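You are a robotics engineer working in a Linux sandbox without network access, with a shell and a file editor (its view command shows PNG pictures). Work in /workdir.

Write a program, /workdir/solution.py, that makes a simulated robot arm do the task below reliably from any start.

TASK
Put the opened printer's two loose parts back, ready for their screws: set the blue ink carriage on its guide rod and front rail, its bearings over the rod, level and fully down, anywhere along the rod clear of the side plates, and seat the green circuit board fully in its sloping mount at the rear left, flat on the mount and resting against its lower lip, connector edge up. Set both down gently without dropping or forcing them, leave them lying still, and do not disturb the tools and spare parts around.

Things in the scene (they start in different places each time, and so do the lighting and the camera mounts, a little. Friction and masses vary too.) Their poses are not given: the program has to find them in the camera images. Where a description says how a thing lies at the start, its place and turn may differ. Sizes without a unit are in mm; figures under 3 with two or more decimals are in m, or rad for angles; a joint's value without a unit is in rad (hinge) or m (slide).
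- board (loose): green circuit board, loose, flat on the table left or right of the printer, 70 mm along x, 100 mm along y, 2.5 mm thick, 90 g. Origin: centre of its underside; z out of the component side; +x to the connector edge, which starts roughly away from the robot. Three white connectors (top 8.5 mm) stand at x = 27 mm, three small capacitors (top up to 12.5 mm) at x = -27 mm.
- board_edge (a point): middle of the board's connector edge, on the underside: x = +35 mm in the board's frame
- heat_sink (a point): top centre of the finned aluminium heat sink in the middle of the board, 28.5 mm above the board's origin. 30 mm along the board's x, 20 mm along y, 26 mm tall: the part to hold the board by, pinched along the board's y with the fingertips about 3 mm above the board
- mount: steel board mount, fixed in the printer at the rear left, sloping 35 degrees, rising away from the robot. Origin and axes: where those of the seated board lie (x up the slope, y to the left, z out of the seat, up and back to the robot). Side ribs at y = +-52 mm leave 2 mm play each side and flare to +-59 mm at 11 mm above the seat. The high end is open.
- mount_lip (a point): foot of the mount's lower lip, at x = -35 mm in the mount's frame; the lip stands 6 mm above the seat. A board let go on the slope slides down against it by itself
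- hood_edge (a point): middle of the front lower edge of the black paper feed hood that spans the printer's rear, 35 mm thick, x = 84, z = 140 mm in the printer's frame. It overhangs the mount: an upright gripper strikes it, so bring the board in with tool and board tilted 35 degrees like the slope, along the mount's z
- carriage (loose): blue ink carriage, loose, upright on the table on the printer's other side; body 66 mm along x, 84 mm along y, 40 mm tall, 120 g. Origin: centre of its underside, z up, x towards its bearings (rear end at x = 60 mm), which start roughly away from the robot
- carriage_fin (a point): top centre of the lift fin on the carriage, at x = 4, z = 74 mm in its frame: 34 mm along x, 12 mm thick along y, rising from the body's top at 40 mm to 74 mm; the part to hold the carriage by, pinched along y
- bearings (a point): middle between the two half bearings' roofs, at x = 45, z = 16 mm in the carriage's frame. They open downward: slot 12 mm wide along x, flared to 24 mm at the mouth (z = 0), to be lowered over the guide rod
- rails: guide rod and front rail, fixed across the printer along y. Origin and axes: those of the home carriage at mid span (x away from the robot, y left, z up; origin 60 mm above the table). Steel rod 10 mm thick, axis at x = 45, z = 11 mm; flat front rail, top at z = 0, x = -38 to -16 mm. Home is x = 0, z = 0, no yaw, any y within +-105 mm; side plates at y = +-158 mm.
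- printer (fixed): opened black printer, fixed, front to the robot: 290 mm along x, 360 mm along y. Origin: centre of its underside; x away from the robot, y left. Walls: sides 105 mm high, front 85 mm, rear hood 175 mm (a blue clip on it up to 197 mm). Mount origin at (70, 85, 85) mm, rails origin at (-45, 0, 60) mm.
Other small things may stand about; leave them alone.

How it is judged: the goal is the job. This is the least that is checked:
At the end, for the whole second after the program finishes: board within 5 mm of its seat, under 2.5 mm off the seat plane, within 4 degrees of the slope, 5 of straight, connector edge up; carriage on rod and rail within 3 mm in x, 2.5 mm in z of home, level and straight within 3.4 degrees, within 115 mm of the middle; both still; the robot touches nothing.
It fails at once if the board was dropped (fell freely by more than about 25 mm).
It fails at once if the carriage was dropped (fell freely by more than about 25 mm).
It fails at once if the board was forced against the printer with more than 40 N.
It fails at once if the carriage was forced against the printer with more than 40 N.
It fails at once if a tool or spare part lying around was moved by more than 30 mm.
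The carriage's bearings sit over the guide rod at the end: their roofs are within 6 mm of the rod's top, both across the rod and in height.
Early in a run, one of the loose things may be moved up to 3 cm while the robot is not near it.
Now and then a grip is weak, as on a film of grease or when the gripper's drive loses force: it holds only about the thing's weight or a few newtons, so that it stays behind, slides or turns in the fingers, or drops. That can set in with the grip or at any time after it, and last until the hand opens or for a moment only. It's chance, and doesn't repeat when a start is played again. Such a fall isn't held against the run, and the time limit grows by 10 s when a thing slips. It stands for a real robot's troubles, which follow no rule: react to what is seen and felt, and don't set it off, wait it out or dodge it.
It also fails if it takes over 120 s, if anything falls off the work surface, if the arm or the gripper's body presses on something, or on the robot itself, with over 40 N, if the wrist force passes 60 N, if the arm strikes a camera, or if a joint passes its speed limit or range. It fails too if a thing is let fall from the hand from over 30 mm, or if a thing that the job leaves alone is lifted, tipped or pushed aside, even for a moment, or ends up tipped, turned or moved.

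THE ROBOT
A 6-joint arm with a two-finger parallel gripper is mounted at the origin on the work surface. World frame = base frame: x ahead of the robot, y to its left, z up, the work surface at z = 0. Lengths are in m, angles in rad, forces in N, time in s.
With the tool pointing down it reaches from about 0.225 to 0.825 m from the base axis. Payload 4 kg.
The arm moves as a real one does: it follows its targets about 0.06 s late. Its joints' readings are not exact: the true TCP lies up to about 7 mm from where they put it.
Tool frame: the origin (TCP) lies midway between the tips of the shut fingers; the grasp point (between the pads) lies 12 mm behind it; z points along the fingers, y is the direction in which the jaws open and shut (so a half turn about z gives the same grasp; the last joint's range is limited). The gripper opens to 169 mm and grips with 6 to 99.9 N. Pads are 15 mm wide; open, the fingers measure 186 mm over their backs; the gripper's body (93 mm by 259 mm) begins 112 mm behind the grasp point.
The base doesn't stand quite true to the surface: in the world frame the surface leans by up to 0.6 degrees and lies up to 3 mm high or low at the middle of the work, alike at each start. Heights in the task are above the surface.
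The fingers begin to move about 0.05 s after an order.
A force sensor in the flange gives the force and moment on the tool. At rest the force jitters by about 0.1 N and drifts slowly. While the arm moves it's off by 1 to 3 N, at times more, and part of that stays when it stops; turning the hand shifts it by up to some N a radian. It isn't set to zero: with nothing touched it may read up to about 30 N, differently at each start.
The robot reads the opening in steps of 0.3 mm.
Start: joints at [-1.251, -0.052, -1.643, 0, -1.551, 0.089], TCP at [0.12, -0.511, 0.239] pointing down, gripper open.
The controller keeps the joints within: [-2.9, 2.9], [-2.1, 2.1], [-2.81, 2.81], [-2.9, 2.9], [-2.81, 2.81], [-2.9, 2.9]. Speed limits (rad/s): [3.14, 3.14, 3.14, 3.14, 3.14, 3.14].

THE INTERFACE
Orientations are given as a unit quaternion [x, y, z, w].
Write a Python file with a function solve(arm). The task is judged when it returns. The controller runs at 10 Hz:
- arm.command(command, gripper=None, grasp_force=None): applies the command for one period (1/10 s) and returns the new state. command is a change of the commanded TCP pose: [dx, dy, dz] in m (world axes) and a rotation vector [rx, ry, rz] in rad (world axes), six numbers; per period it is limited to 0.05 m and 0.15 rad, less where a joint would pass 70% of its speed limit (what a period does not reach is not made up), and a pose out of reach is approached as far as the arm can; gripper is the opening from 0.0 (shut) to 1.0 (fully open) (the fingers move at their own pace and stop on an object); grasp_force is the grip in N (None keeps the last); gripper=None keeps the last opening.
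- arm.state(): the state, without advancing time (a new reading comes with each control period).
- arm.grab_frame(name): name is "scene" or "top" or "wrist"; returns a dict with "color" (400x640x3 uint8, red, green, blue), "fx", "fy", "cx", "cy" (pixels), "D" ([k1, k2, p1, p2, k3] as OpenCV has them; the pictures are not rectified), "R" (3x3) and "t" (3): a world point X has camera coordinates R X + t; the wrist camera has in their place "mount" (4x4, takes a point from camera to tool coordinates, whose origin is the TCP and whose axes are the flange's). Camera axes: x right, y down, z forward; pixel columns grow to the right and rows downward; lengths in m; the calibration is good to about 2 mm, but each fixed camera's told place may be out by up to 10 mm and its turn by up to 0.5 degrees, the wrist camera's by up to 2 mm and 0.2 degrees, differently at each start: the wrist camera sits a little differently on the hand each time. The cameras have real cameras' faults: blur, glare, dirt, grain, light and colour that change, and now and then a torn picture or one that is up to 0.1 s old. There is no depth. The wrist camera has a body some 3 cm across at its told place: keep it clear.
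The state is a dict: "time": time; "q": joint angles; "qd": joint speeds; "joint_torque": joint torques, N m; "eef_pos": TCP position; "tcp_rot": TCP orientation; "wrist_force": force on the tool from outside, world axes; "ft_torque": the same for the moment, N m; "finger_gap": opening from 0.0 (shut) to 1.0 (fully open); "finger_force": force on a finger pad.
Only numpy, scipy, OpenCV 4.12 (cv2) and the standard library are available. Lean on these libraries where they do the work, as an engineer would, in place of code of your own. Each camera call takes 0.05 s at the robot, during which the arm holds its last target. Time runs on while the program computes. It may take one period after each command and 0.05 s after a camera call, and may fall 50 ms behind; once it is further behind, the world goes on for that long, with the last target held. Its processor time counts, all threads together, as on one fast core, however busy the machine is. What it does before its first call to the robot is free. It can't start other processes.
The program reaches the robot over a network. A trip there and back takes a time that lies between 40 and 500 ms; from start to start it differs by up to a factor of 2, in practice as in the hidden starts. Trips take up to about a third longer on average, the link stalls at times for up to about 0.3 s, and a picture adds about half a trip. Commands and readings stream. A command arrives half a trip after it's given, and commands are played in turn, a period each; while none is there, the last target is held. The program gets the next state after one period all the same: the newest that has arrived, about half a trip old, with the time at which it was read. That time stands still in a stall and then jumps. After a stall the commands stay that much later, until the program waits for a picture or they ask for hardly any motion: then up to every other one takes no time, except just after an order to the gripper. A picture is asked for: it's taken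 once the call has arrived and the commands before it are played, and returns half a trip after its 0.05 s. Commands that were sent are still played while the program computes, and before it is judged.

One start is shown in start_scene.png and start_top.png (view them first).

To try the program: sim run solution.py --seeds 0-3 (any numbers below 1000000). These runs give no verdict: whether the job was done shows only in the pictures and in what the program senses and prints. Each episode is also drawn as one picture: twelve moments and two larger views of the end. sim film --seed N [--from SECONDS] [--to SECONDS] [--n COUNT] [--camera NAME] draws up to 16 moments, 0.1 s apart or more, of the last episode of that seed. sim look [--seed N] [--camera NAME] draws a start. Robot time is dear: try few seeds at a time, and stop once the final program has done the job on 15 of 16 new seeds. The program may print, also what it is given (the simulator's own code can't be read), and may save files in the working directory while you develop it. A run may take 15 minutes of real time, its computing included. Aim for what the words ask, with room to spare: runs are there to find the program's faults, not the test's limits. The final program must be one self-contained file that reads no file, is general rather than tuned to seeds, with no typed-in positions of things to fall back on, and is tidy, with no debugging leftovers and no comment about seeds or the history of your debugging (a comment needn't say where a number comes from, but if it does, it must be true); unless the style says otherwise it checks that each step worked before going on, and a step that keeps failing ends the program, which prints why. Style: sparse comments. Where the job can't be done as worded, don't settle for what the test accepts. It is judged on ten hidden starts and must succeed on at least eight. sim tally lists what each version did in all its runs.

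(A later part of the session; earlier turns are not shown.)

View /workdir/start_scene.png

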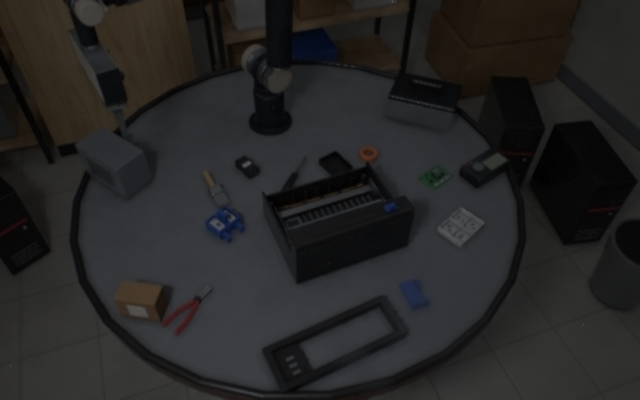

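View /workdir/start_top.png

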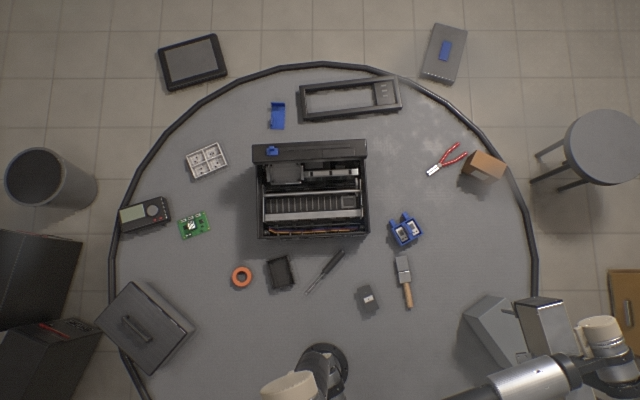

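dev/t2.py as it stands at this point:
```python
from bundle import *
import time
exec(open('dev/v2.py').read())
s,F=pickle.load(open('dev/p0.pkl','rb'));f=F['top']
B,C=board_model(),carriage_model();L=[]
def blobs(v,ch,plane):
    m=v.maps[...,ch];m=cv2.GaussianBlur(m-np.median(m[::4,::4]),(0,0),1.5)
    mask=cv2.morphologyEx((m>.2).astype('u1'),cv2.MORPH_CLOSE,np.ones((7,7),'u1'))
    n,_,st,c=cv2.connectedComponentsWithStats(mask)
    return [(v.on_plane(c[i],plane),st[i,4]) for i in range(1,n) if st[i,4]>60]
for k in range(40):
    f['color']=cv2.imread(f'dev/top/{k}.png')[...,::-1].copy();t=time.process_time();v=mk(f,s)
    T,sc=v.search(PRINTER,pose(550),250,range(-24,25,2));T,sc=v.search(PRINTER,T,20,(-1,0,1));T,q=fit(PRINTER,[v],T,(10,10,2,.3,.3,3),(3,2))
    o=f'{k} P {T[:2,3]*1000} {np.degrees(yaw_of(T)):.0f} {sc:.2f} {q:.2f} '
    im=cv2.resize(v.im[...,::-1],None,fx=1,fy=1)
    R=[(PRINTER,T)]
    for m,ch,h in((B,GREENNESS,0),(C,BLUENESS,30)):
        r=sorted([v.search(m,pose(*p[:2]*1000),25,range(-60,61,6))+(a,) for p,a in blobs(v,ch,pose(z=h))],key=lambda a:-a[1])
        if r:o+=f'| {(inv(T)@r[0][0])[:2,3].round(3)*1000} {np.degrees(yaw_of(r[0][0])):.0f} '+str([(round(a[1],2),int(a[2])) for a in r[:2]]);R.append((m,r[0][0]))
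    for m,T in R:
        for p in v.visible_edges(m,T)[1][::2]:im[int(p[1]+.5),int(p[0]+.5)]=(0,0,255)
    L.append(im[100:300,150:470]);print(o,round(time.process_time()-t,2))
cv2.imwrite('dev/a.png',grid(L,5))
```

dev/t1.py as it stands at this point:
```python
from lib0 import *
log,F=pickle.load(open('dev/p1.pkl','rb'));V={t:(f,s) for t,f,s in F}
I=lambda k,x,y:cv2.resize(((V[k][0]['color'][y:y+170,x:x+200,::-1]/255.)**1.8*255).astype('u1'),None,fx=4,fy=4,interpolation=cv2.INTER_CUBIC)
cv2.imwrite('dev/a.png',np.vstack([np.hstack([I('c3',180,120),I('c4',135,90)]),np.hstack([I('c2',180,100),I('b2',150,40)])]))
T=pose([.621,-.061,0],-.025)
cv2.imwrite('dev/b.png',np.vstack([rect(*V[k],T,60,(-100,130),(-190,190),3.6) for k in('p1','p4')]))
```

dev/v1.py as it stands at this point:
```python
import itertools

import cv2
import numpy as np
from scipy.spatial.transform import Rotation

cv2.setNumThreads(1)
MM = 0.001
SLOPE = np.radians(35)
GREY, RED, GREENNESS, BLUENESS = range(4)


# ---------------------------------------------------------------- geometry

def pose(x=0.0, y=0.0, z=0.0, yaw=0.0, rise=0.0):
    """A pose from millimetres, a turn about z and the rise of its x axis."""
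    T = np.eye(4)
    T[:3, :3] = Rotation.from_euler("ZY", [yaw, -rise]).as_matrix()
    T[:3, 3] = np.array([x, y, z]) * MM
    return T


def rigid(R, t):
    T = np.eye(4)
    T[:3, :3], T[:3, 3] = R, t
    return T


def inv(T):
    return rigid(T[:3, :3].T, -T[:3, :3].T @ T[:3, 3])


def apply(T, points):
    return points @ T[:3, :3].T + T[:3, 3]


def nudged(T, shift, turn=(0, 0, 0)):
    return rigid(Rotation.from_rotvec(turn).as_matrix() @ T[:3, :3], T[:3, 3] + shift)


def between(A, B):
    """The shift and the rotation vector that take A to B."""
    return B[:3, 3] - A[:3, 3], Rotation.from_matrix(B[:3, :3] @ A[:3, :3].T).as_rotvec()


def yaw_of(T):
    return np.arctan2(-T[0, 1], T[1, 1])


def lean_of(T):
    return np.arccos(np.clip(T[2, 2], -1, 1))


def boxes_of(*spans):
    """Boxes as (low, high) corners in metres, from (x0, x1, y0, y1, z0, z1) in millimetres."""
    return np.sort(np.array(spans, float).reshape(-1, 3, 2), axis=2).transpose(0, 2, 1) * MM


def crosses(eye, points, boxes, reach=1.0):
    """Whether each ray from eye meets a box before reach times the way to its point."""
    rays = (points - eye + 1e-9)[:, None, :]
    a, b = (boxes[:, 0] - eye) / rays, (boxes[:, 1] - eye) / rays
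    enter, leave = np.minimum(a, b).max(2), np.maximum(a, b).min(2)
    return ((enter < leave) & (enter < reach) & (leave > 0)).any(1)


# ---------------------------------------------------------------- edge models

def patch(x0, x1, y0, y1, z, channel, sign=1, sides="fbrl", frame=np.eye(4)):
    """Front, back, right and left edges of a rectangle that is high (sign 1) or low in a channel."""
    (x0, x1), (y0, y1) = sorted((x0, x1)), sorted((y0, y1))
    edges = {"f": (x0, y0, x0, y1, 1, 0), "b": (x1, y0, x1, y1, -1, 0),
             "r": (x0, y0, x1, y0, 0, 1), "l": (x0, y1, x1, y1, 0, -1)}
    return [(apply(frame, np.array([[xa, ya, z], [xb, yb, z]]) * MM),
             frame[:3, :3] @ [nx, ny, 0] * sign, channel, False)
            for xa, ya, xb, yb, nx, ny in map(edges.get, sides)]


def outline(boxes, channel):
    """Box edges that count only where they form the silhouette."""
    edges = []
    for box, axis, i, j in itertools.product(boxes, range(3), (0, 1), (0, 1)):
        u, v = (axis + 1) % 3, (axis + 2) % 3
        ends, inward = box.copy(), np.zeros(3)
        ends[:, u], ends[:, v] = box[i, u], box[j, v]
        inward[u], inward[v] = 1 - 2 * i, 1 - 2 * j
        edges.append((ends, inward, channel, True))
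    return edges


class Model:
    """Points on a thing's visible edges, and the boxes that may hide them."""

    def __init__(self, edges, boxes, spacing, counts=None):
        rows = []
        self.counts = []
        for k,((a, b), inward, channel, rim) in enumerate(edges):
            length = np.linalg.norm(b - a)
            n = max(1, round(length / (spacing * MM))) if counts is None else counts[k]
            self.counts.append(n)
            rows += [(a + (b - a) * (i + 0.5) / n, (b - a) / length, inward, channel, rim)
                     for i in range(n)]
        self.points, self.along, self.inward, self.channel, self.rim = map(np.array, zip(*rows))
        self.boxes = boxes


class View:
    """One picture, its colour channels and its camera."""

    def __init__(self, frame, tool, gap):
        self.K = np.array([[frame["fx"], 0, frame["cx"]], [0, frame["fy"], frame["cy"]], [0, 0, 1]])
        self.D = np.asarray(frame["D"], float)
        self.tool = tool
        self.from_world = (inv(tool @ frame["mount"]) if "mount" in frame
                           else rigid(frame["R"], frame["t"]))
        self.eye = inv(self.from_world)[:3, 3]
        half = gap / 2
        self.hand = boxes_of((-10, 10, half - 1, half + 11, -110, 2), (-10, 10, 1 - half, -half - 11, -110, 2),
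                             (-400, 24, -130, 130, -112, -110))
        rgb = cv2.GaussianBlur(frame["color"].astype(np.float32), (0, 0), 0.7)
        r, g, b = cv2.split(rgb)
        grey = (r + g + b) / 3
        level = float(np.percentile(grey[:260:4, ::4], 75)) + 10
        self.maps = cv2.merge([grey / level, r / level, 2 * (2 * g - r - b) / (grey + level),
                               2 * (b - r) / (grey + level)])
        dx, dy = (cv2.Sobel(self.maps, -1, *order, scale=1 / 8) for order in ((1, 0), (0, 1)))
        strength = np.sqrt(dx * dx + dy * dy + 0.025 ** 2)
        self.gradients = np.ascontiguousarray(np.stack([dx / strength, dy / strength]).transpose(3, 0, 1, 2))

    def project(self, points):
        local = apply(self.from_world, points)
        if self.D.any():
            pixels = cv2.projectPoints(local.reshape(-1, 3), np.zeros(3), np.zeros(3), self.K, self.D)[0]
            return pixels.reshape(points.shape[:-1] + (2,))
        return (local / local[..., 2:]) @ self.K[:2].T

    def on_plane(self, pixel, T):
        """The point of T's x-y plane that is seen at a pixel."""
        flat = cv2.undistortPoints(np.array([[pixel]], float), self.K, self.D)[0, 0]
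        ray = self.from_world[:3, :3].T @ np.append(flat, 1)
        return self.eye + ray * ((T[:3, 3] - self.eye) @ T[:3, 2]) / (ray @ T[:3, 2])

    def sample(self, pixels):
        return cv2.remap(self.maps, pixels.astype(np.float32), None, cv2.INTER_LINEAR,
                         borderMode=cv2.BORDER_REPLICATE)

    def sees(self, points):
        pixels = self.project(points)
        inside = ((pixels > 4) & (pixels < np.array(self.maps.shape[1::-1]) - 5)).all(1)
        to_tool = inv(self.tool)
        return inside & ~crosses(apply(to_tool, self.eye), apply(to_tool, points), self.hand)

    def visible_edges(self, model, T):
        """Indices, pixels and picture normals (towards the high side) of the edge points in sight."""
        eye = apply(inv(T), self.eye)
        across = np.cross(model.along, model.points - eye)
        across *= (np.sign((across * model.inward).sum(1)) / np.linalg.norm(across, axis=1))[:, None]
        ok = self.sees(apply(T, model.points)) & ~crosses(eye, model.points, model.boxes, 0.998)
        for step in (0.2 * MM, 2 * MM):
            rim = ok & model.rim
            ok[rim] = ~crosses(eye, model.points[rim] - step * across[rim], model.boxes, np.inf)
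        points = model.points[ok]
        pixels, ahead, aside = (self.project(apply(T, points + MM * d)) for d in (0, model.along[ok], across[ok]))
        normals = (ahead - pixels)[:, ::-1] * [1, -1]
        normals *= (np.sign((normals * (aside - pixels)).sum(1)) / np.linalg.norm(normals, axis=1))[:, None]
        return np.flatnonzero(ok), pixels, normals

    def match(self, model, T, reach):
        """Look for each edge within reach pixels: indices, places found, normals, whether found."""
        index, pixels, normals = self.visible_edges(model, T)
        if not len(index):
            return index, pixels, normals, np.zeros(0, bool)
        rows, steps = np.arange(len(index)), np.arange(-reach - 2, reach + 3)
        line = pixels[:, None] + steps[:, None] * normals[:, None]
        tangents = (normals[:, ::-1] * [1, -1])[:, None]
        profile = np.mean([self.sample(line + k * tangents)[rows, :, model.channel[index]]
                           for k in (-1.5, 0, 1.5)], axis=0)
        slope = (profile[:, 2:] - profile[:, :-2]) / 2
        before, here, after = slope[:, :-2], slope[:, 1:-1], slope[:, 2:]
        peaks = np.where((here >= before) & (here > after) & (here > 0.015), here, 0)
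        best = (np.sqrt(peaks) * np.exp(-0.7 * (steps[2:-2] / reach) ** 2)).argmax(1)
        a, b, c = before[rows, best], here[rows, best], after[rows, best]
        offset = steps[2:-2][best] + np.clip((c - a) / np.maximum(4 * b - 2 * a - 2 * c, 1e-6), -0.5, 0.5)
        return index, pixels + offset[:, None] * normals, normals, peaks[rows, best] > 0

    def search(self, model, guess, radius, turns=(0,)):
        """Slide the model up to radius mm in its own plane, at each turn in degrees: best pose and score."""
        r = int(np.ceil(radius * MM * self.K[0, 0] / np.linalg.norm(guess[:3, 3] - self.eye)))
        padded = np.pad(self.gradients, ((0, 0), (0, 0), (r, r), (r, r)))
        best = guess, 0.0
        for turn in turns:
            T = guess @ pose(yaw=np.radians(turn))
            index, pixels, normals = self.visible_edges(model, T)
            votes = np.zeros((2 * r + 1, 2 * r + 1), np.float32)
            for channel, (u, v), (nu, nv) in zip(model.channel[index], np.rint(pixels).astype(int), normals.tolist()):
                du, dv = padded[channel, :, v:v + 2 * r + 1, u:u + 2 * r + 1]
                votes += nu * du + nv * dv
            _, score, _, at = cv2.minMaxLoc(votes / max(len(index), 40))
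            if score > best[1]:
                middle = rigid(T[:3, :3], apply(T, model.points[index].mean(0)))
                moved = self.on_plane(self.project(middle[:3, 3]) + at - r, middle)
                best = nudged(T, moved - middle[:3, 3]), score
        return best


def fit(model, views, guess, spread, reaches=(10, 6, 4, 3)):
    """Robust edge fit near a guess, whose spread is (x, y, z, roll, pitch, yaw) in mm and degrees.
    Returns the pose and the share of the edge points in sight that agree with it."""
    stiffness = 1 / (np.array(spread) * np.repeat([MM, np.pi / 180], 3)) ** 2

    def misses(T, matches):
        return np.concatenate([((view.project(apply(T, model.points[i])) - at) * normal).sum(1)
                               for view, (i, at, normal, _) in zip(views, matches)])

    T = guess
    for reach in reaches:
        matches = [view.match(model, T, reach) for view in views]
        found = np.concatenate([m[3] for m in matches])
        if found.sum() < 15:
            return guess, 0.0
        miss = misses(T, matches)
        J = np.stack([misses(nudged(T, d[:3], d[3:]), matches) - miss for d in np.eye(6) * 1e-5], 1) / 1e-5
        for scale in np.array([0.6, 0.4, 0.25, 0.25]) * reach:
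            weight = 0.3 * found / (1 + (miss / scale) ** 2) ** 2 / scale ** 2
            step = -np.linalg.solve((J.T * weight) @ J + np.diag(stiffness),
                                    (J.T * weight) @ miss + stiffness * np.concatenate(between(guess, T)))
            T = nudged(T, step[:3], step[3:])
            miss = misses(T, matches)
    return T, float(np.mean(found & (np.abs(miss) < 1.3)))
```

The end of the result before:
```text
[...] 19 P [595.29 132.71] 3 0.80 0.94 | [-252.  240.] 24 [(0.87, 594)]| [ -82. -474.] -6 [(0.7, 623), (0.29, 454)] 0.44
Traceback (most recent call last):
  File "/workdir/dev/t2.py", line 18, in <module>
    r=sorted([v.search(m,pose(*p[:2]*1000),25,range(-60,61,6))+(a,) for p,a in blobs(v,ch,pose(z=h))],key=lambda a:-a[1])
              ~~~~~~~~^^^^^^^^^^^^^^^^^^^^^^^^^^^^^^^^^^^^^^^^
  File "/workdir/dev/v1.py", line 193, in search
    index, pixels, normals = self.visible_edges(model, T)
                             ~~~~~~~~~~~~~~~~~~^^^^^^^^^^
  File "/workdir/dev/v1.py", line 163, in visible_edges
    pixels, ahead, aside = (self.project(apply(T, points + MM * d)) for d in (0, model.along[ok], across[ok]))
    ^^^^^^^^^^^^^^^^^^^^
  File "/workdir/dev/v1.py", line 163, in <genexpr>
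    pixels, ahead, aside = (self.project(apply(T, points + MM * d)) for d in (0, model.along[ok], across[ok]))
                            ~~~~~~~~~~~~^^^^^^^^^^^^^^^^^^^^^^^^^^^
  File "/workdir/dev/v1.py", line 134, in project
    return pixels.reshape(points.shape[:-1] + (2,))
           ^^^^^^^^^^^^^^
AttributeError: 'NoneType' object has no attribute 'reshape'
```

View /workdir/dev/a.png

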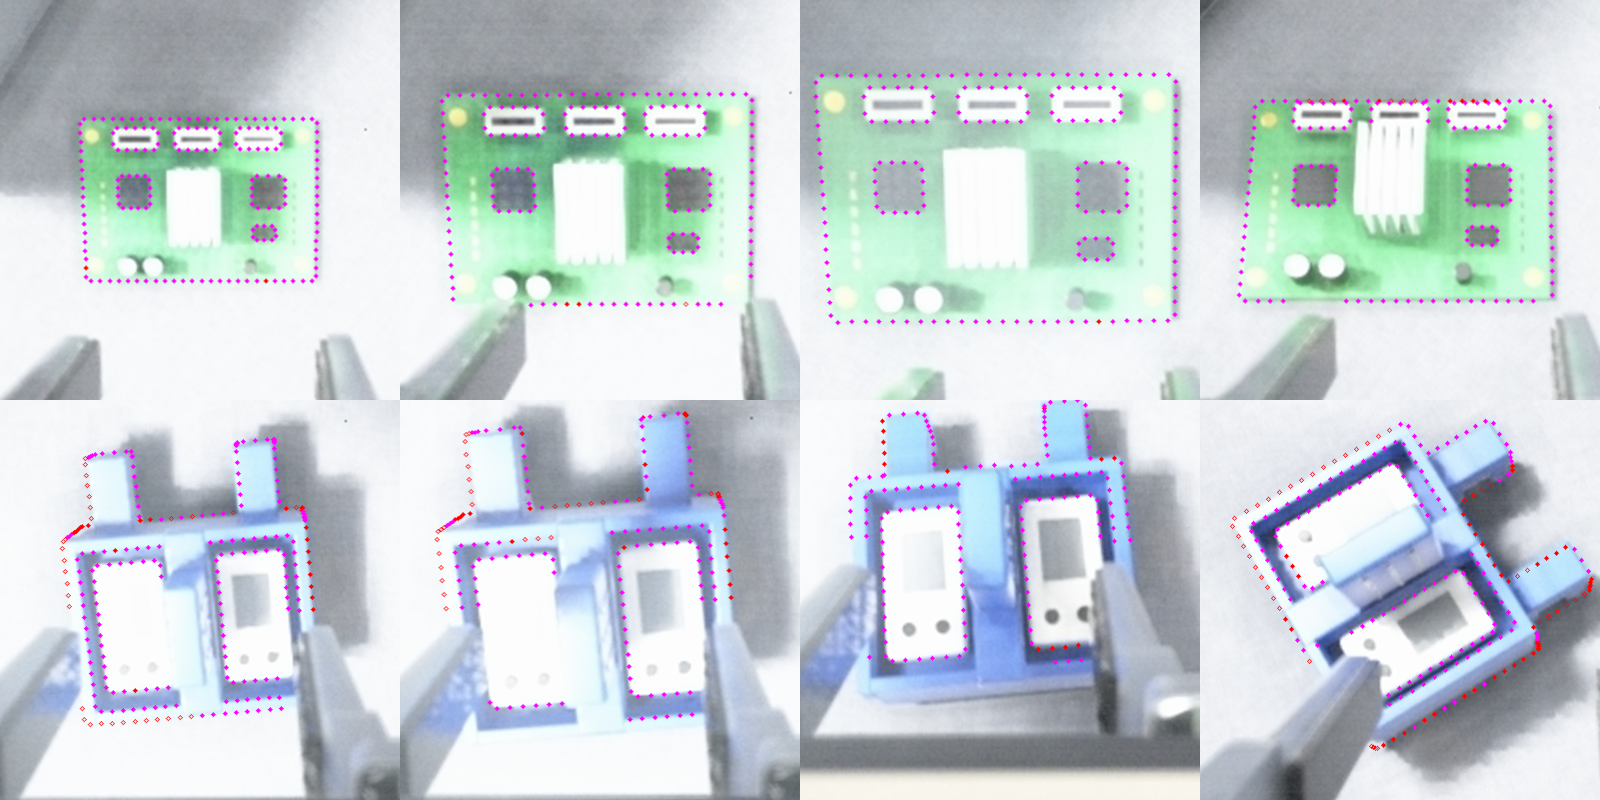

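```bash
cd /workdir; sed -i 's/if self.D.any():/if self.D.any() and local.size:/' dev/v1.py; export OMP_NUM_THREADS=1 OPENBLAS_NUM_THREADS=1; python3 dev/t2.py | tail -20
cat > dev/kin.py <<'E'
from v1 import *
import pickle
from scipy.optimize import least_squares
np.set_printoptions(precision=3,suppress=True,linewidth=200)
log,F=pickle.load(open('dev/p1.pkl','rb'));S=[l[2] for l in log[::6]]
def fk(q,p,sg):
    T=np.eye(4)
    for ax,a,t in zip('zyyzyz',q*sg,[(0,0,0),(p[0],p[1],p[2]),(p[3],0,p[4]),(p[5],0,0),(0,p[6],p[7]),(0,0,0)]):
        T=T@rigid(Rotation.from_euler(ax,a).as_matrix(),t)
    return T@rigid(np.diag([-1,-1,1]),(0,0,p[8]))
sg=np.array([1,1,-1,1,-1,1])
r=least_squares(lambda p:np.concatenate([fk(s['q'],p,sg)[:3,3]-s['eef_pos'] for s in S]),np.ones(9)*.1);p=r.x;print(p,abs(r.fun).max(),fk(S[9]['q'],p,sg)[:3,:3]-Rotation.from_quat(S[9]['tcp_rot']).as_matrix())
D=np.diag([1,-1,-1,1.])
for a in[(470,85,160,0,.61),(430,0,200,0,.61),(400,0,160,0,.61),(510,-50,90,.1,.61),(510,200,90,-.1,.61),(710,200,90,0,.61),(520,85,90,0,.87),(300,300,5,0,0),(270,300,100,0,0),(300,-400,100,.6,.4),(640,-450,150,0,0),(640,-450,280,0,0),(400,0,200,0,0)]:
    G=pose(*a)@D;r=least_squares(lambda q:np.concatenate(between(fk(q,p,sg),G)),[0,0,-2,0,-1,0]);print(a,r.x,round(r.cost,5))
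E
python3 dev/kin.py
```

View /workdir/dev/a.png

```text
20 P [616.58 -36.64] 5 0.86 0.97 | [-220.  449.] 24 [(0.87, 611), (0.0, 76)]| [-150. -272.] 12 [(0.73, 698), (0.33, 530)] 0.47
21 P [610.57 -28.17] -5 0.82 0.95 | [-138.  307.] -30 [(0.82, 614)]| [  16. -268.] 12 [(0.68, 666), (0.23, 61)] 0.46
22 P [492.83  46.  ] 1 0.81 0.96 | [  10. -355.] 24 [(0.85, 660)]| [-48. 272.] 6 [(0.71, 646), (0.39, 415)] 0.46
23 P [649.87 -83.16] 1 0.76 0.97 | [-185. -255.] -18 [(0.86, 614)]| [-209.  457.] 6 [(0.62, 699), (0.27, 454)] 0.45
24 P [606.88   7.06] 2 0.89 0.99 | [-206.  373.] 30 [(0.81, 613)]| [-260. -310.] 24 [(0.69, 741), (0.27, 587)] 0.4
25 P [648.8  -83.83] 6 0.79 0.97 | [-51. 379.] -0 [(0.84, 540)]| [-193. -364.] -12 [(0.71, 554), (0.27, 414)] 0.46
26 P [544.59  61.1 ] -2 0.84 0.92 | [ -46. -348.] 30 [(0.87, 568)]| [-114.  293.] 6 [(0.68, 803), (0.29, 487)] 0.47
27 P [604.79  -7.06] -4 0.82 0.95 | [ -28. -393.] -12 [(0.86, 546)]| [-95. 367.] -12 [(0.7, 671), (0.26, 227)] 0.46
28 P [ 497.38 -113.87] 1 0.83 0.97 | [  -2. -334.] 6 [(0.83, 596)]| [-34. 481.] 12 [(0.69, 650), (0.25, 201)] 0.46
29 P [533.44  21.97] 4 0.85 0.98 | [-53. 382.] 24 [(0.88, 583)]| [ -91. -446.] 12 [(0.64, 660), (0.29, 207)] 0.45
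30 P [602.6  -54.56] 6 0.87 0.98 | [-121.  437.] 18 [(0.85, 526)]| [-310. -251.] 24 [(0.69, 817), (0.27, 497)] 0.46
31 P [572.41  72.93] -2 0.81 0.94 | [-167. -335.] -18 [(0.8, 602)]| [-82. 356.] 30 [(0.71, 749), (0.3, 463)] 0.47
32 P [629.8   30.03] 4 0.89 0.98 | [-91. 386.] -18 [(0.81, 570)]| [-138. -455.] -12 [(0.65, 680), (0.32, 590)] 0.41
33 P [587.51 -68.64] -1 0.85 0.95 | [ -65. -365.] -30 [(0.87, 655)]| [-98. 368.] -0 [(0.71, 676), (0.33, 470)] 0.47
34 P [576.45 -25.4 ] -1 0.81 0.93 | [  23. -280.] -12 [(0.88, 568)]| [-101.  264.] -6 [(0.68, 684), (0.37, 459)] 0.48
35 P [603.41  -8.44] 6 0.87 0.98 | [-191.  435.] 30 [(0.84, 646)]| [-126. -329.] -18 [(0.75, 765), (0.24, 230)] 0.41
36 P [584.58 -72.75] -3 0.78 0.96 | [-148. -374.] 6 [(0.9, 611)]| [-172.  465.] 6 [(0.69, 664), (0.26, 443)] 0.46
37 P [ 563.67 -111.11] -0 0.90 0.98 | [-113. -375.] -6 [(0.83, 597)]| [-160.  527.] 18 [(0.65, 624), (0.28, 489)] 0.46
38 P [607.43 -10.43] -3 0.85 0.98 | [-250.  298.] -12 [(0.87, 637)]| [ -67. -333.] -18 [(0.69, 637), (0.24, 400)] 0.47
39 P [637.36 -61.08] -2 0.77 0.90 | [-160.  334.] -18 [(0.88, 613)]| [-161. -364.] -6 [(0.68, 611), (0.33, 466)] 0.46
[-0.     0.006  0.234  0.     0.407  0.    -0.053  0.544  0.391] 8.162127362876248e-10 [[ 0.  0.  0.]
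 [ 0. -0. -0.]
 [ 0.  0.  0.]]
(470, 85, 160, 0, 0.61) [ 0.5   -0.781 -2.463 -0.347 -0.939  0.632] 0.0
(430, 0, 200, 0, 0.61) [ 0.225 -0.99  -2.458 -0.146 -1.079  0.255] 0.0
(400, 0, 160, 0, 0.61) [ 0.263 -1.138 -2.585 -0.168 -1.106  0.293] 0.0
(510, -50, 90, 0.1, 0.61) [-0.092 -0.594 -2.448  0.172 -0.694 -0.29 ] 0.0
(510, 200, 90, -0.1, 0.61) [ 0.759 -0.363 -2.375 -0.641 -0.811  1.234] 0.0
(710, 200, 90, 0, 0.61) [ 0.468  0.073 -1.978 -0.484 -0.588  0.805] 0.0
(520, 85, 90, 0, 0.87) [ 0.486 -0.747 -2.748 -0.865 -0.488  1.131] 0.0
(300, 300, 5, 0, 0) [ 0.895 -0.166 -2.192  0.    -1.116  0.895] 0.0
(270, 300, 100, 0, 0) [ 0.954 -0.32  -2.13   0.    -1.331  0.954] 0.0
(300, -400, 100, 0.6, 0.4) [-1.144  0.002 -1.869  0.403 -1.361 -1.848] 0.0
(640, -450, 150, 0, 0) [-0.553  0.622 -0.992  0.    -1.527 -0.553] 0.0
(640, -450, 280, 0, 0) [-0.553  0.658 -0.699  0.    -1.784 -0.553] 0.0
(400, 0, 200, 0, 0) [ 0.117 -0.369 -1.981 -0.    -1.529  0.117] 0.0
```

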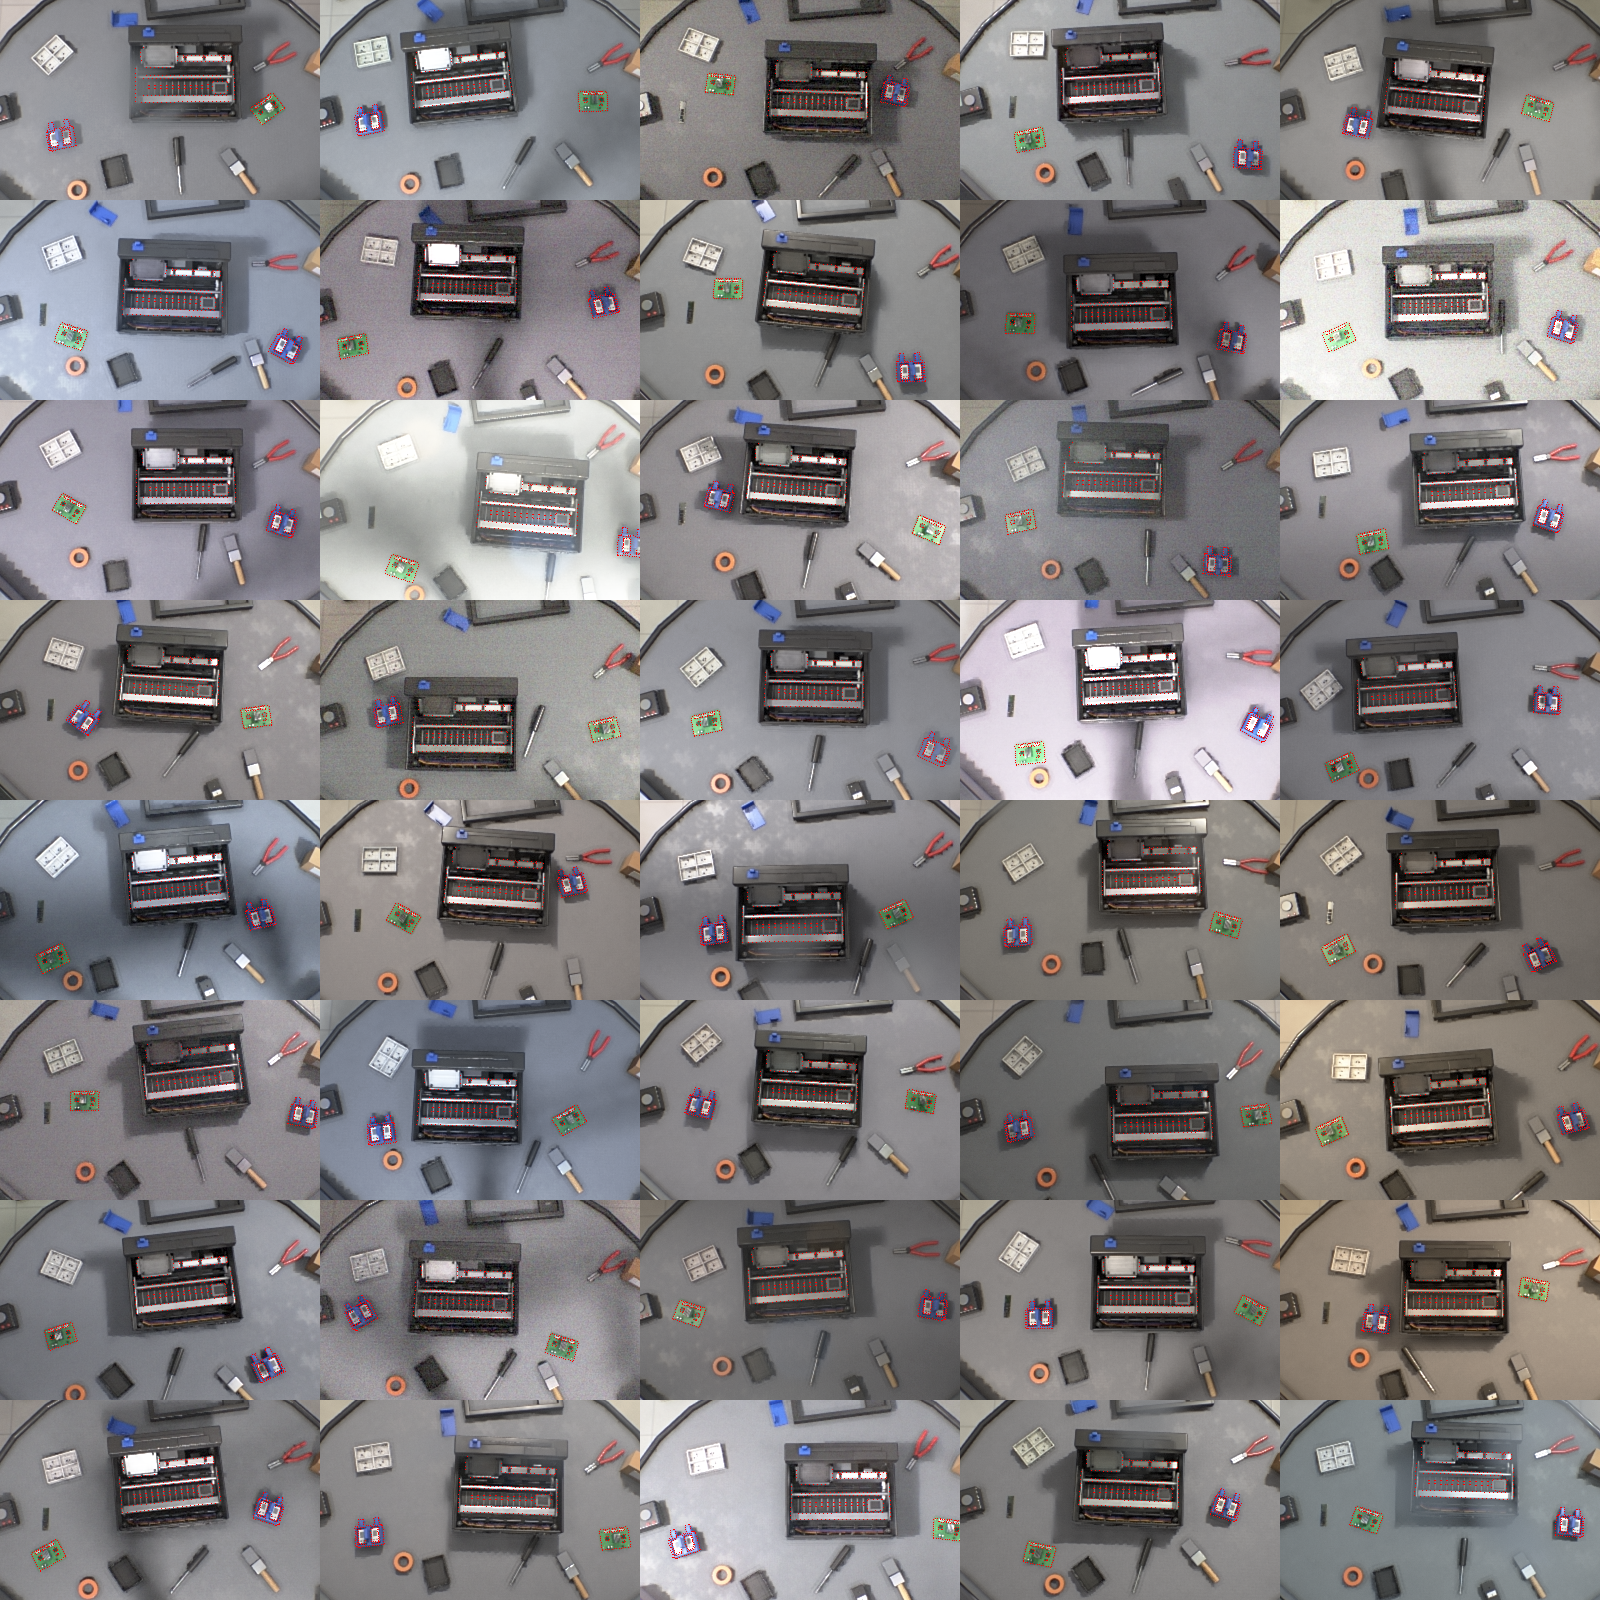

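```bash
cd /workdir; python3 - <<'E'
s=open('dev/v1.py').read()
s='"""Puts the printer\'s circuit board and ink carriage back, guided by 3D edge fits and by touch."""\n'+s
s=s.replace("import itertools\n","import itertools\nfrom dataclasses import dataclass\n")
s=s.replace("from scipy.spatial","from scipy.ndimage import convolve1d\nfrom scipy.spatial")
s=s.replace("GREY, RED,","FLIP = np.diag([1.0, -1.0, -1.0, 1.0])  # tool frame to hand frame, whose z points up the fingers\nGREY, RED,",1)
s=s.replace("spacing, counts=None)","spacing)").replace("        self.counts = []\n","").replace("for k,((a, b), inward, channel, rim) in enumerate(edges)","for (a, b), inward, channel, rim in edges").replace(" if counts is None else counts[k]\n            self.counts.append(n)","")
a=s.index("    def __init__(self, frame, tool");b=s.index("        rgb = ")
s=s[:a]+'''    def __init__(self, frame, hand, gap):
        self.K = np.array([[frame["fx"], 0, frame["cx"]], [0, frame["fy"], frame["cy"]], [0, 0, 1]])
        self.D = np.asarray(frame["D"], float)
        self.hand = hand
        self.from_world = (inv(hand @ FLIP @ frame["mount"]) if "mount" in frame
                           else rigid(frame["R"], frame["t"]))
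        self.eye = inv(self.from_world)[:3, 3]
        fingers = [(-10, 10, s * (gap / 2 - 1), s * (gap / 2 + 11), -2, 110) for s in (1, -1)]
        self.blockers = [(hand, boxes_of((-400, 24, -130, 130, 110, 112), *fingers))]
'''+s[b:]
a=s.index("        inside = ");b=s.index("    def visible_edges")
s=s[:a]+'''        seen = ((pixels > 4) & (pixels < np.array(self.maps.shape[1::-1]) - 5)).all(1)
        for T, boxes in self.blockers:
            seen &= ~crosses(apply(inv(T), self.eye), apply(inv(T), points), boxes)
        return seen

'''+s[b:]
s=s.replace("whose spread is (x, y, z, roll, pitch, yaw) in mm and degrees.","with its spread along and about its own axes in mm and degrees.")
s=s.replace("""    def misses(T, matches):
""","""    def moved(change):
        return guess @ nudged(np.eye(4), change[:3], change[3:])

    def misses(change, matches):
        T = moved(change)
""")
a=s.index("    T = guess\n    for reach")
s=s[:a]+'''    change = np.zeros(6)
    for reach in reaches:
        matches = [view.match(model, moved(change), reach) for view in views]
        found = np.concatenate([m[3] for m in matches])
        if found.sum() < 25:
            return guess, 0.0
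        miss = misses(change, matches)
        J = np.stack([misses(change + d, matches) - miss for d in np.eye(6) * 1e-5], 1) / 1e-5
        for scale in np.array([0.6, 0.4, 0.3, 0.3]) * reach:
            weight = 0.3 * found / (1 + (miss / scale) ** 2) ** 2 / scale ** 2
            change -= np.linalg.solve((J.T * weight) @ J + np.diag(stiffness),
                                      (J.T * weight) @ miss + stiffness * change)
            miss = misses(change, matches)
    return moved(change), float(np.mean(found & (np.abs(miss) < 1.3)))
'''
s+=open('dev/v2.py').read()
s+='''

@dataclass
class Part:
    name: str
    model: Model
    colour: int
    width: float  # between the jaws, mm
    handle: np.ndarray  # hand pose in the part's frame
    home: np.ndarray  # in the printer's frame
    way_in: tuple  # (x, z) stations in the home frame, mm: the first to look from, the last to feel down from
    play: float  # along y at home, mm


BOARD = Part("board", board_model(), GREENNESS, 20, pose(0, 0, 6.5), MOUNT,
             ((-22, 95), (-4, 48), (-2, 26), (3.5, 13)), 3.5)
CARRIAGE = Part("carriage", carriage_model(), BLUENESS, 12, pose(4, 0, 46), RAILS,
                ((0, 35), (0, 24), (0, 15)), 100)

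# ---------------------------------------------------------------- the arm

PERIOD = 0.1
FULL_GAP = 169  # mm
GRIP_FORCE = 35
BUMP_FORCE = 15
TOUCH_FORCE = 3.5


class Setback(Exception):
    """A step did not work."""


class Robot:
    def __init__(self, arm):
        self.arm = arm
        self.state = arm.state()
        self.target = self.hand
        self.held = None

    @property
    def hand(self):
        return rigid(Rotation.from_quat(self.state["tcp_rot"]).as_matrix(), self.state["eef_pos"]) @ FLIP

    @property
    def gap(self):
        return self.state["finger_gap"] * FULL_GAP

    @property
    def force(self):
        """In hand axes, in which the sensor's offset stays put."""
        return self.hand[:3, :3].T @ self.state["wrist_force"]

    def step(self, T):
        self.state = self.arm.command(np.concatenate(between(self.target, T)))
        self.target = T
        if self.held and self.gap < self.held.width / 2:
            self.held = None
            raise Setback("it slipped out of the fingers")

    def wait(self, periods):
        for _ in range(periods):
            self.step(self.target)

    def settle(self):
        self.wait(3)
        for _ in range(15):
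            if np.abs(self.state["qd"]).max() < 0.02 and self.state["time"] > 0:
                break
            self.wait(1)

    def set_jaws(self, gap):
        self.state = self.arm.command(np.zeros(6), gripper=gap / FULL_GAP, grasp_force=GRIP_FORCE)

    def move(self, *stations, speed=0.3):
        """Pass smoothly through the stations; back off if the hand bumps into something."""
        knots = np.array([np.append(T[:3, 3], Rotation.from_matrix(T[:3, :3]).as_euler("ZYX"))
                          for T in (self.target, *stations)])
        legs = np.diff(knots, axis=0)
        spans = np.maximum(np.linalg.norm(legs[:, :3], axis=1) / speed, np.linalg.norm(legs[:, 3:], axis=1) / 0.8)
        times = np.append(0, np.cumsum(spans + 1e-6))
        count = int(np.ceil(times[-1] / PERIOD))
        ticks = np.arange(-1, count + 3) * times[-1] / count
        path = np.stack([np.interp(ticks, times, k) for k in knots.T], 1)
        rest, trail = self.force, [self.target]
        for knot in convolve1d(path, np.array([1, 2, 2, 2, 1]) / 8, axis=0, mode="nearest"):
            self.step(rigid(Rotation.from_euler("ZYX", knot[3:]).as_matrix(), knot[:3]))
            if np.linalg.norm(self.force - rest) > BUMP_FORCE:
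                self.step(trail[-2:][0])
                raise Setback("the hand bumped into something")
            trail.append(self.hand)

    def feel(self, goal, speed):
        """Creep towards the goal. On a touch, stay where it came and return its force in hand axes."""
        self.settle()
        start, rest = self.target, self.force
        lag = start[:3, 3] - self.hand[:3, 3]
        shift, turn = between(start, goal)
        count = int(np.linalg.norm(shift) / (speed * PERIOD)) + 1
        for share in np.minimum(np.arange(1, count + 5) / count, 1):
            self.step(nudged(start, share * shift, share * turn))
            push = self.force - rest
            if np.linalg.norm(push) > TOUCH_FORCE:
                self.step(rigid(self.target[:3, :3], self.hand[:3, 3] + lag))
                return push
        return None

    def look(self, camera="wrist"):
        self.wait(3)
        for _ in range(3):
            frame = self.arm.grab_frame(camera)
            self.state = self.arm.state()
            if np.abs(self.state["qd"]).max() < 0.03:
                break
        self.target = self.hand
        return View(frame, self.hand, self.gap)


# ---------------------------------------------------------------- the job

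TRAVEL_HEIGHT = 0.225  # empty hand, above the hood's clip
CARRY_HEIGHT = 0.14  # a part's underside, above the side walls
UPRIGHT = (10, 10, 4, 0.4, 0.4, 5)  # spreads for fit()
PINCHED = (4, 2, 4, 0.4, 1.5, 0.7)
LOOSE = (10, 10, 10, 8, 8, 8)


def raised(T, height):
    return nudged(T, [0, 0, max(0, height - T[2, 3])])


def show(tag, T, *a):  #DBG
    print(tag, (T[:3, 3] * 1000).round(1), Rotation.from_matrix(T[:3, :3]).as_euler("xyz", degrees=True).round(1), np.round(a, 2))  #DBG


def spot(part, view, height, turns):
    """The best match for the part among the picture's blobs of its colour: pose and score."""
    colour = view.maps[..., part.colour]
    colour = cv2.GaussianBlur(colour - np.median(colour[::4, ::4]), (0, 0), 1.5)
    mask = cv2.morphologyEx((colour > 0.15).astype(np.uint8), cv2.MORPH_CLOSE, np.ones((7, 7), np.uint8))
    _, _, stats, centres = cv2.connectedComponentsWithStats(mask)
    areas = stats[1:, cv2.CC_STAT_AREA]
    places = [view.on_plane(centres[i + 1], pose(z=height)) for i in np.argsort(-areas)[:8] if areas[i] > 40]
    return max((view.search(part.model, pose(*p / MM), 45, turns) for p in places),
               key=lambda match: match[1], default=(None, 0))


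class Job:
    def __init__(self, arm):
        self.robot = Robot(arm)
        self.printer = None
        self.places = {}

    def survey(self):
        for camera in ("top", "top", "scene", "top"):
            view = self.robot.look(camera)
            if self.printer is None:
                middle = view.on_plane(view.K[:2, 2], pose())
                T, _ = view.search(PRINTER, pose(*middle / MM), 280, range(-24, 25, 2))
                T, score = view.search(PRINTER, T, 20, (-1, 0, 1))
                show("top printer", T, score)  #DBG
                if score > 0.55:
                    self.printer = T
            for part in (BOARD, CARRIAGE):
                if part.name not in self.places:
                    T, score = spot(part, view, 0, range(-60, 61, 6))
                    if score > 0.47:
                        show("top " + part.name, T, score)  #DBG
                        self.places[part.name] = T
            if self.printer is not None and len(self.places) == 2:
                break
        else:
            raise Setback("the fixed cameras do not show the printer and both parts")
        self.robot.set_jaws(BOARD.width + 18)
        self.travel(self.printer @ pose(-50, 20, 215, rise=0.3))
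        if not any(self.locate_printer(self.robot.look(), 45) for _ in range(3)):
            raise Setback("the wrist camera does not show the printer")

    def locate_printer(self, view, radius):
        T, score = view.search(PRINTER, self.printer, radius, (-2, -1, 0, 1, 2) if radius > 20 else (0,))
        T, share = fit(PRINTER, [view], pose(*T[:3, 3] / MM, yaw_of(T)), UPRIGHT, (6, 4, 3))
        show("  printer", T, score, share, self.robot.state["time"])  #DBG
        if share > 0.55:
            self.printer = T
        return share > 0.55

    def travel(self, goal):
        self.robot.move(raised(self.robot.target, TRAVEL_HEIGHT), raised(goal, TRAVEL_HEIGHT), goal, speed=0.35)

    def measure(self, part):
        robot, T = self.robot, self.places[part.name]
        self.travel(T @ pose(-45, 0, 130))
        for _ in range(3):
            far = robot.look()
            guess, score = far.search(part.model, T, 60, range(-30, 31, 3))
            guess, share = fit(part.model, [far], guess, UPRIGHT)
            show("  far", guess, score, share, robot.state["time"])  #DBG
            if share > 0.4:
                return guess
        raise Setback("not seen")

    def pick(self, part, T):
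        robot = self.robot
        grasp = T @ part.handle
        robot.set_jaws(part.width + 18)
        robot.move(grasp @ pose(z=55), grasp @ pose(z=35))
        robot.move(grasp @ pose(z=5), speed=0.05)
        print("  feel", robot.feel(grasp, 0.008))  #DBG
        robot.set_jaws(0)
        robot.wait(10)
        print("  gap", robot.gap, robot.state["finger_force"])  #DBG
        robot.held = part
        robot.move(robot.target @ pose(z=20), speed=0.1)
        return self.in_hand(part, robot.look(), inv(part.handle))

    def in_hand(self, part, view, grip):
        T, score = view.search(part.model, view.hand @ grip, 8)
        T, share = fit(part.model, [view], T, PINCHED, (6, 4, 3))
        show("  grip", inv(view.hand) @ T @ part.handle, score, share, self.robot.state["time"])  #DBG
        view.blockers.append((T, part.model.boxes))
        return inv(view.hand) @ T

    def place(self, part, grip):
        robot = self.robot
        stations = [part.home @ pose(x, 0, z) for x, z in part.way_in]
        here = inv(self.printer) @ robot.target @ grip
        x, y = here[:2, 3] / MM
        route = [raised(here, CARRY_HEIGHT)]
        route += [pose(min(x, -20) * 0.6 - 18, np.sign(y) * min(abs(y), 250), CARRY_HEIGHT / MM), raised(stations[0], CARRY_HEIGHT), stations[0]]
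        robot.move(*(self.printer @ T @ inv(grip) for T in route), speed=0.25)
        view = robot.look()
        grip = self.in_hand(part, view, grip)
        self.locate_printer(view, 10)
        robot.move(*(self.printer @ T @ inv(grip) for T in stations[1:]), speed=0.06)
        home = self.printer @ part.home
        push = robot.feel(home @ pose(part.way_in[-1][0], 0, -4) @ inv(grip), 0.006)
        show("  touch", inv(home) @ robot.target @ grip, *([] if push is None else push), robot.state["time"])  #DBG
        if part.way_in[-1][0]:
            robot.step(robot.target @ pose(z=0.7))
            push = robot.feel(robot.target @ pose(-7), 0.006)
            show("  lip", inv(home) @ robot.target @ grip, *([] if push is None else push), robot.state["time"])  #DBG
        robot.held = None
        robot.set_jaws(part.width + 16)
        robot.wait(6)
        robot.move(robot.target @ pose(z=40), robot.target @ pose(-35, 0, 70), speed=0.15)
        view = robot.look()
        T, score = view.search(part.model, home, 15)
        T, share = fit(part.model, [view], T, (5, 5, 3, 2, 2, 3), (6, 4, 3))
        view.blockers.append((T, part.model.boxes))
        self.locate_printer(view, 10)
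        show("  FINAL", inv(self.printer @ part.home) @ T, score, share)  #DBG


def solve(arm):
    job = Job(arm)
    job.survey()
    for part in (BOARD, CARRIAGE):
        job.place(part, job.pick(part, job.measure(part)))
'''
open('dev/sol.py','w').write(s)
E
cat > dev/wrap.py <<'E'

_solve=solve
def solve(arm):
    import pickle,traceback
    np.set_printoptions(suppress=True,linewidth=200)
    L=[];F=[]
    class A:
        def state(s):return arm.state()
        def command(s,c,gripper=None,grasp_force=None):
            if 'inject' in globals(): gripper,grasp_force=inject(arm.state(),gripper,grasp_force)
            r=arm.command(c,gripper=gripper,grasp_force=grasp_force);L.append((np.array(c),gripper,r));return r
        def grab_frame(s,n):
            f=arm.grab_frame(n);F.append((n,f,arm.state()));return f
    key='%05d'%(int(abs(arm.state()['wrist_force'][0])*1e4)%100000);print('log',key)
    try:_solve(A())
    except Exception:print(traceback.format_exc())
    finally:pickle.dump((L,F),open(f'dev/log/{key}.pkl','wb'))
E
mkdir -p dev/log; cat dev/sol.py dev/wrap.py > dev/run.py; sim run dev/run.py --seeds 1
```

```text
seed 1: ran (44.68 s, 1.14 s of it while the program computed)
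  peaks (forces smoothed over 0.04 s; joint_speed as a share of its limit): {'wrist_N': 33.51, 'joint_speed': 0.3}
  printed:
    log 12508
    top printer [615.4 104.2  -0. ] [0. 0. 5.] [0.91]
    top board [ 537.3 -356.2    0. ] [0. 0. 0.] [0.87]
    top carriage [468.7 431.1  -0. ] [ 0.  0. 12.] [0.71]
      printer [618.5  94.   -4.3] [-0.   0.1  5.2] [0.89 0.82 4.84]
      far [ 536.3 -382.2   -0.3] [ 0.   0.  -2.4] [0.97 1.   7.69]
      feel None
      gap 19.80062692216702 34.9922114610672
      grip [1.3 0.9 0.6] [0.1 0.3 0. ] [ 0.96  0.99 13.7 ]
      grip [1.5 0.9 1.7] [ 0.1  0.4 -0.1] [ 0.95  0.96 17.61]
      printer [619.6  92.3  -5.1] [-0.1  0.   5.2] [ 0.91  0.88 17.61]
      touch [3.6 0.1 4.1] [0. 0. 0.] [-2.39  0.24 11.39 21.78]
      lip [3.9 0.2 5. ] [0. 0. 0.] [ 1.25 -0.19 -4.76 22.61]
      printer [619.7  93.2  -4.5] [-0.1 -0.   5.2] [ 0.91  0.91 25.01]
      FINAL [-0.1 -2.   1.6] [0.  1.1 0. ] [0.87 0.89]
      far [473.4 413.9   1.5] [0.  0.  9.6] [ 0.94  0.91 27.7 ]
      feel None
      gap 11.880376153300212 34.9791419506073
      grip [0.8 1.  0.4] [0.1 1.8 0.2] [ 0.86  0.69 33.67]
      grip [ 0.6  1.5 -1. ] [0.1 1.  0.1] [ 0.9   0.75 36.89]
      printer [618.2  95.3  -2.4] [0.  0.3 5.3] [ 0.88  0.77 36.89]
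      touch [-0.8 -0.2  0.3] [-0.  0. -0.] [-0.14 -0.01  3.78 40.81]
      printer [618.2  94.3  -3.3] [-0.1  0.3  5.2] [ 0.96  0.74 43.2 ]
      FINAL [ 1.9 -1.1  3.1] [-0.9 -2.5  0.2] [0.95 0.77]
seed 1 drawn, picture: /workdir/pics/film_3_1.png
1 run
```

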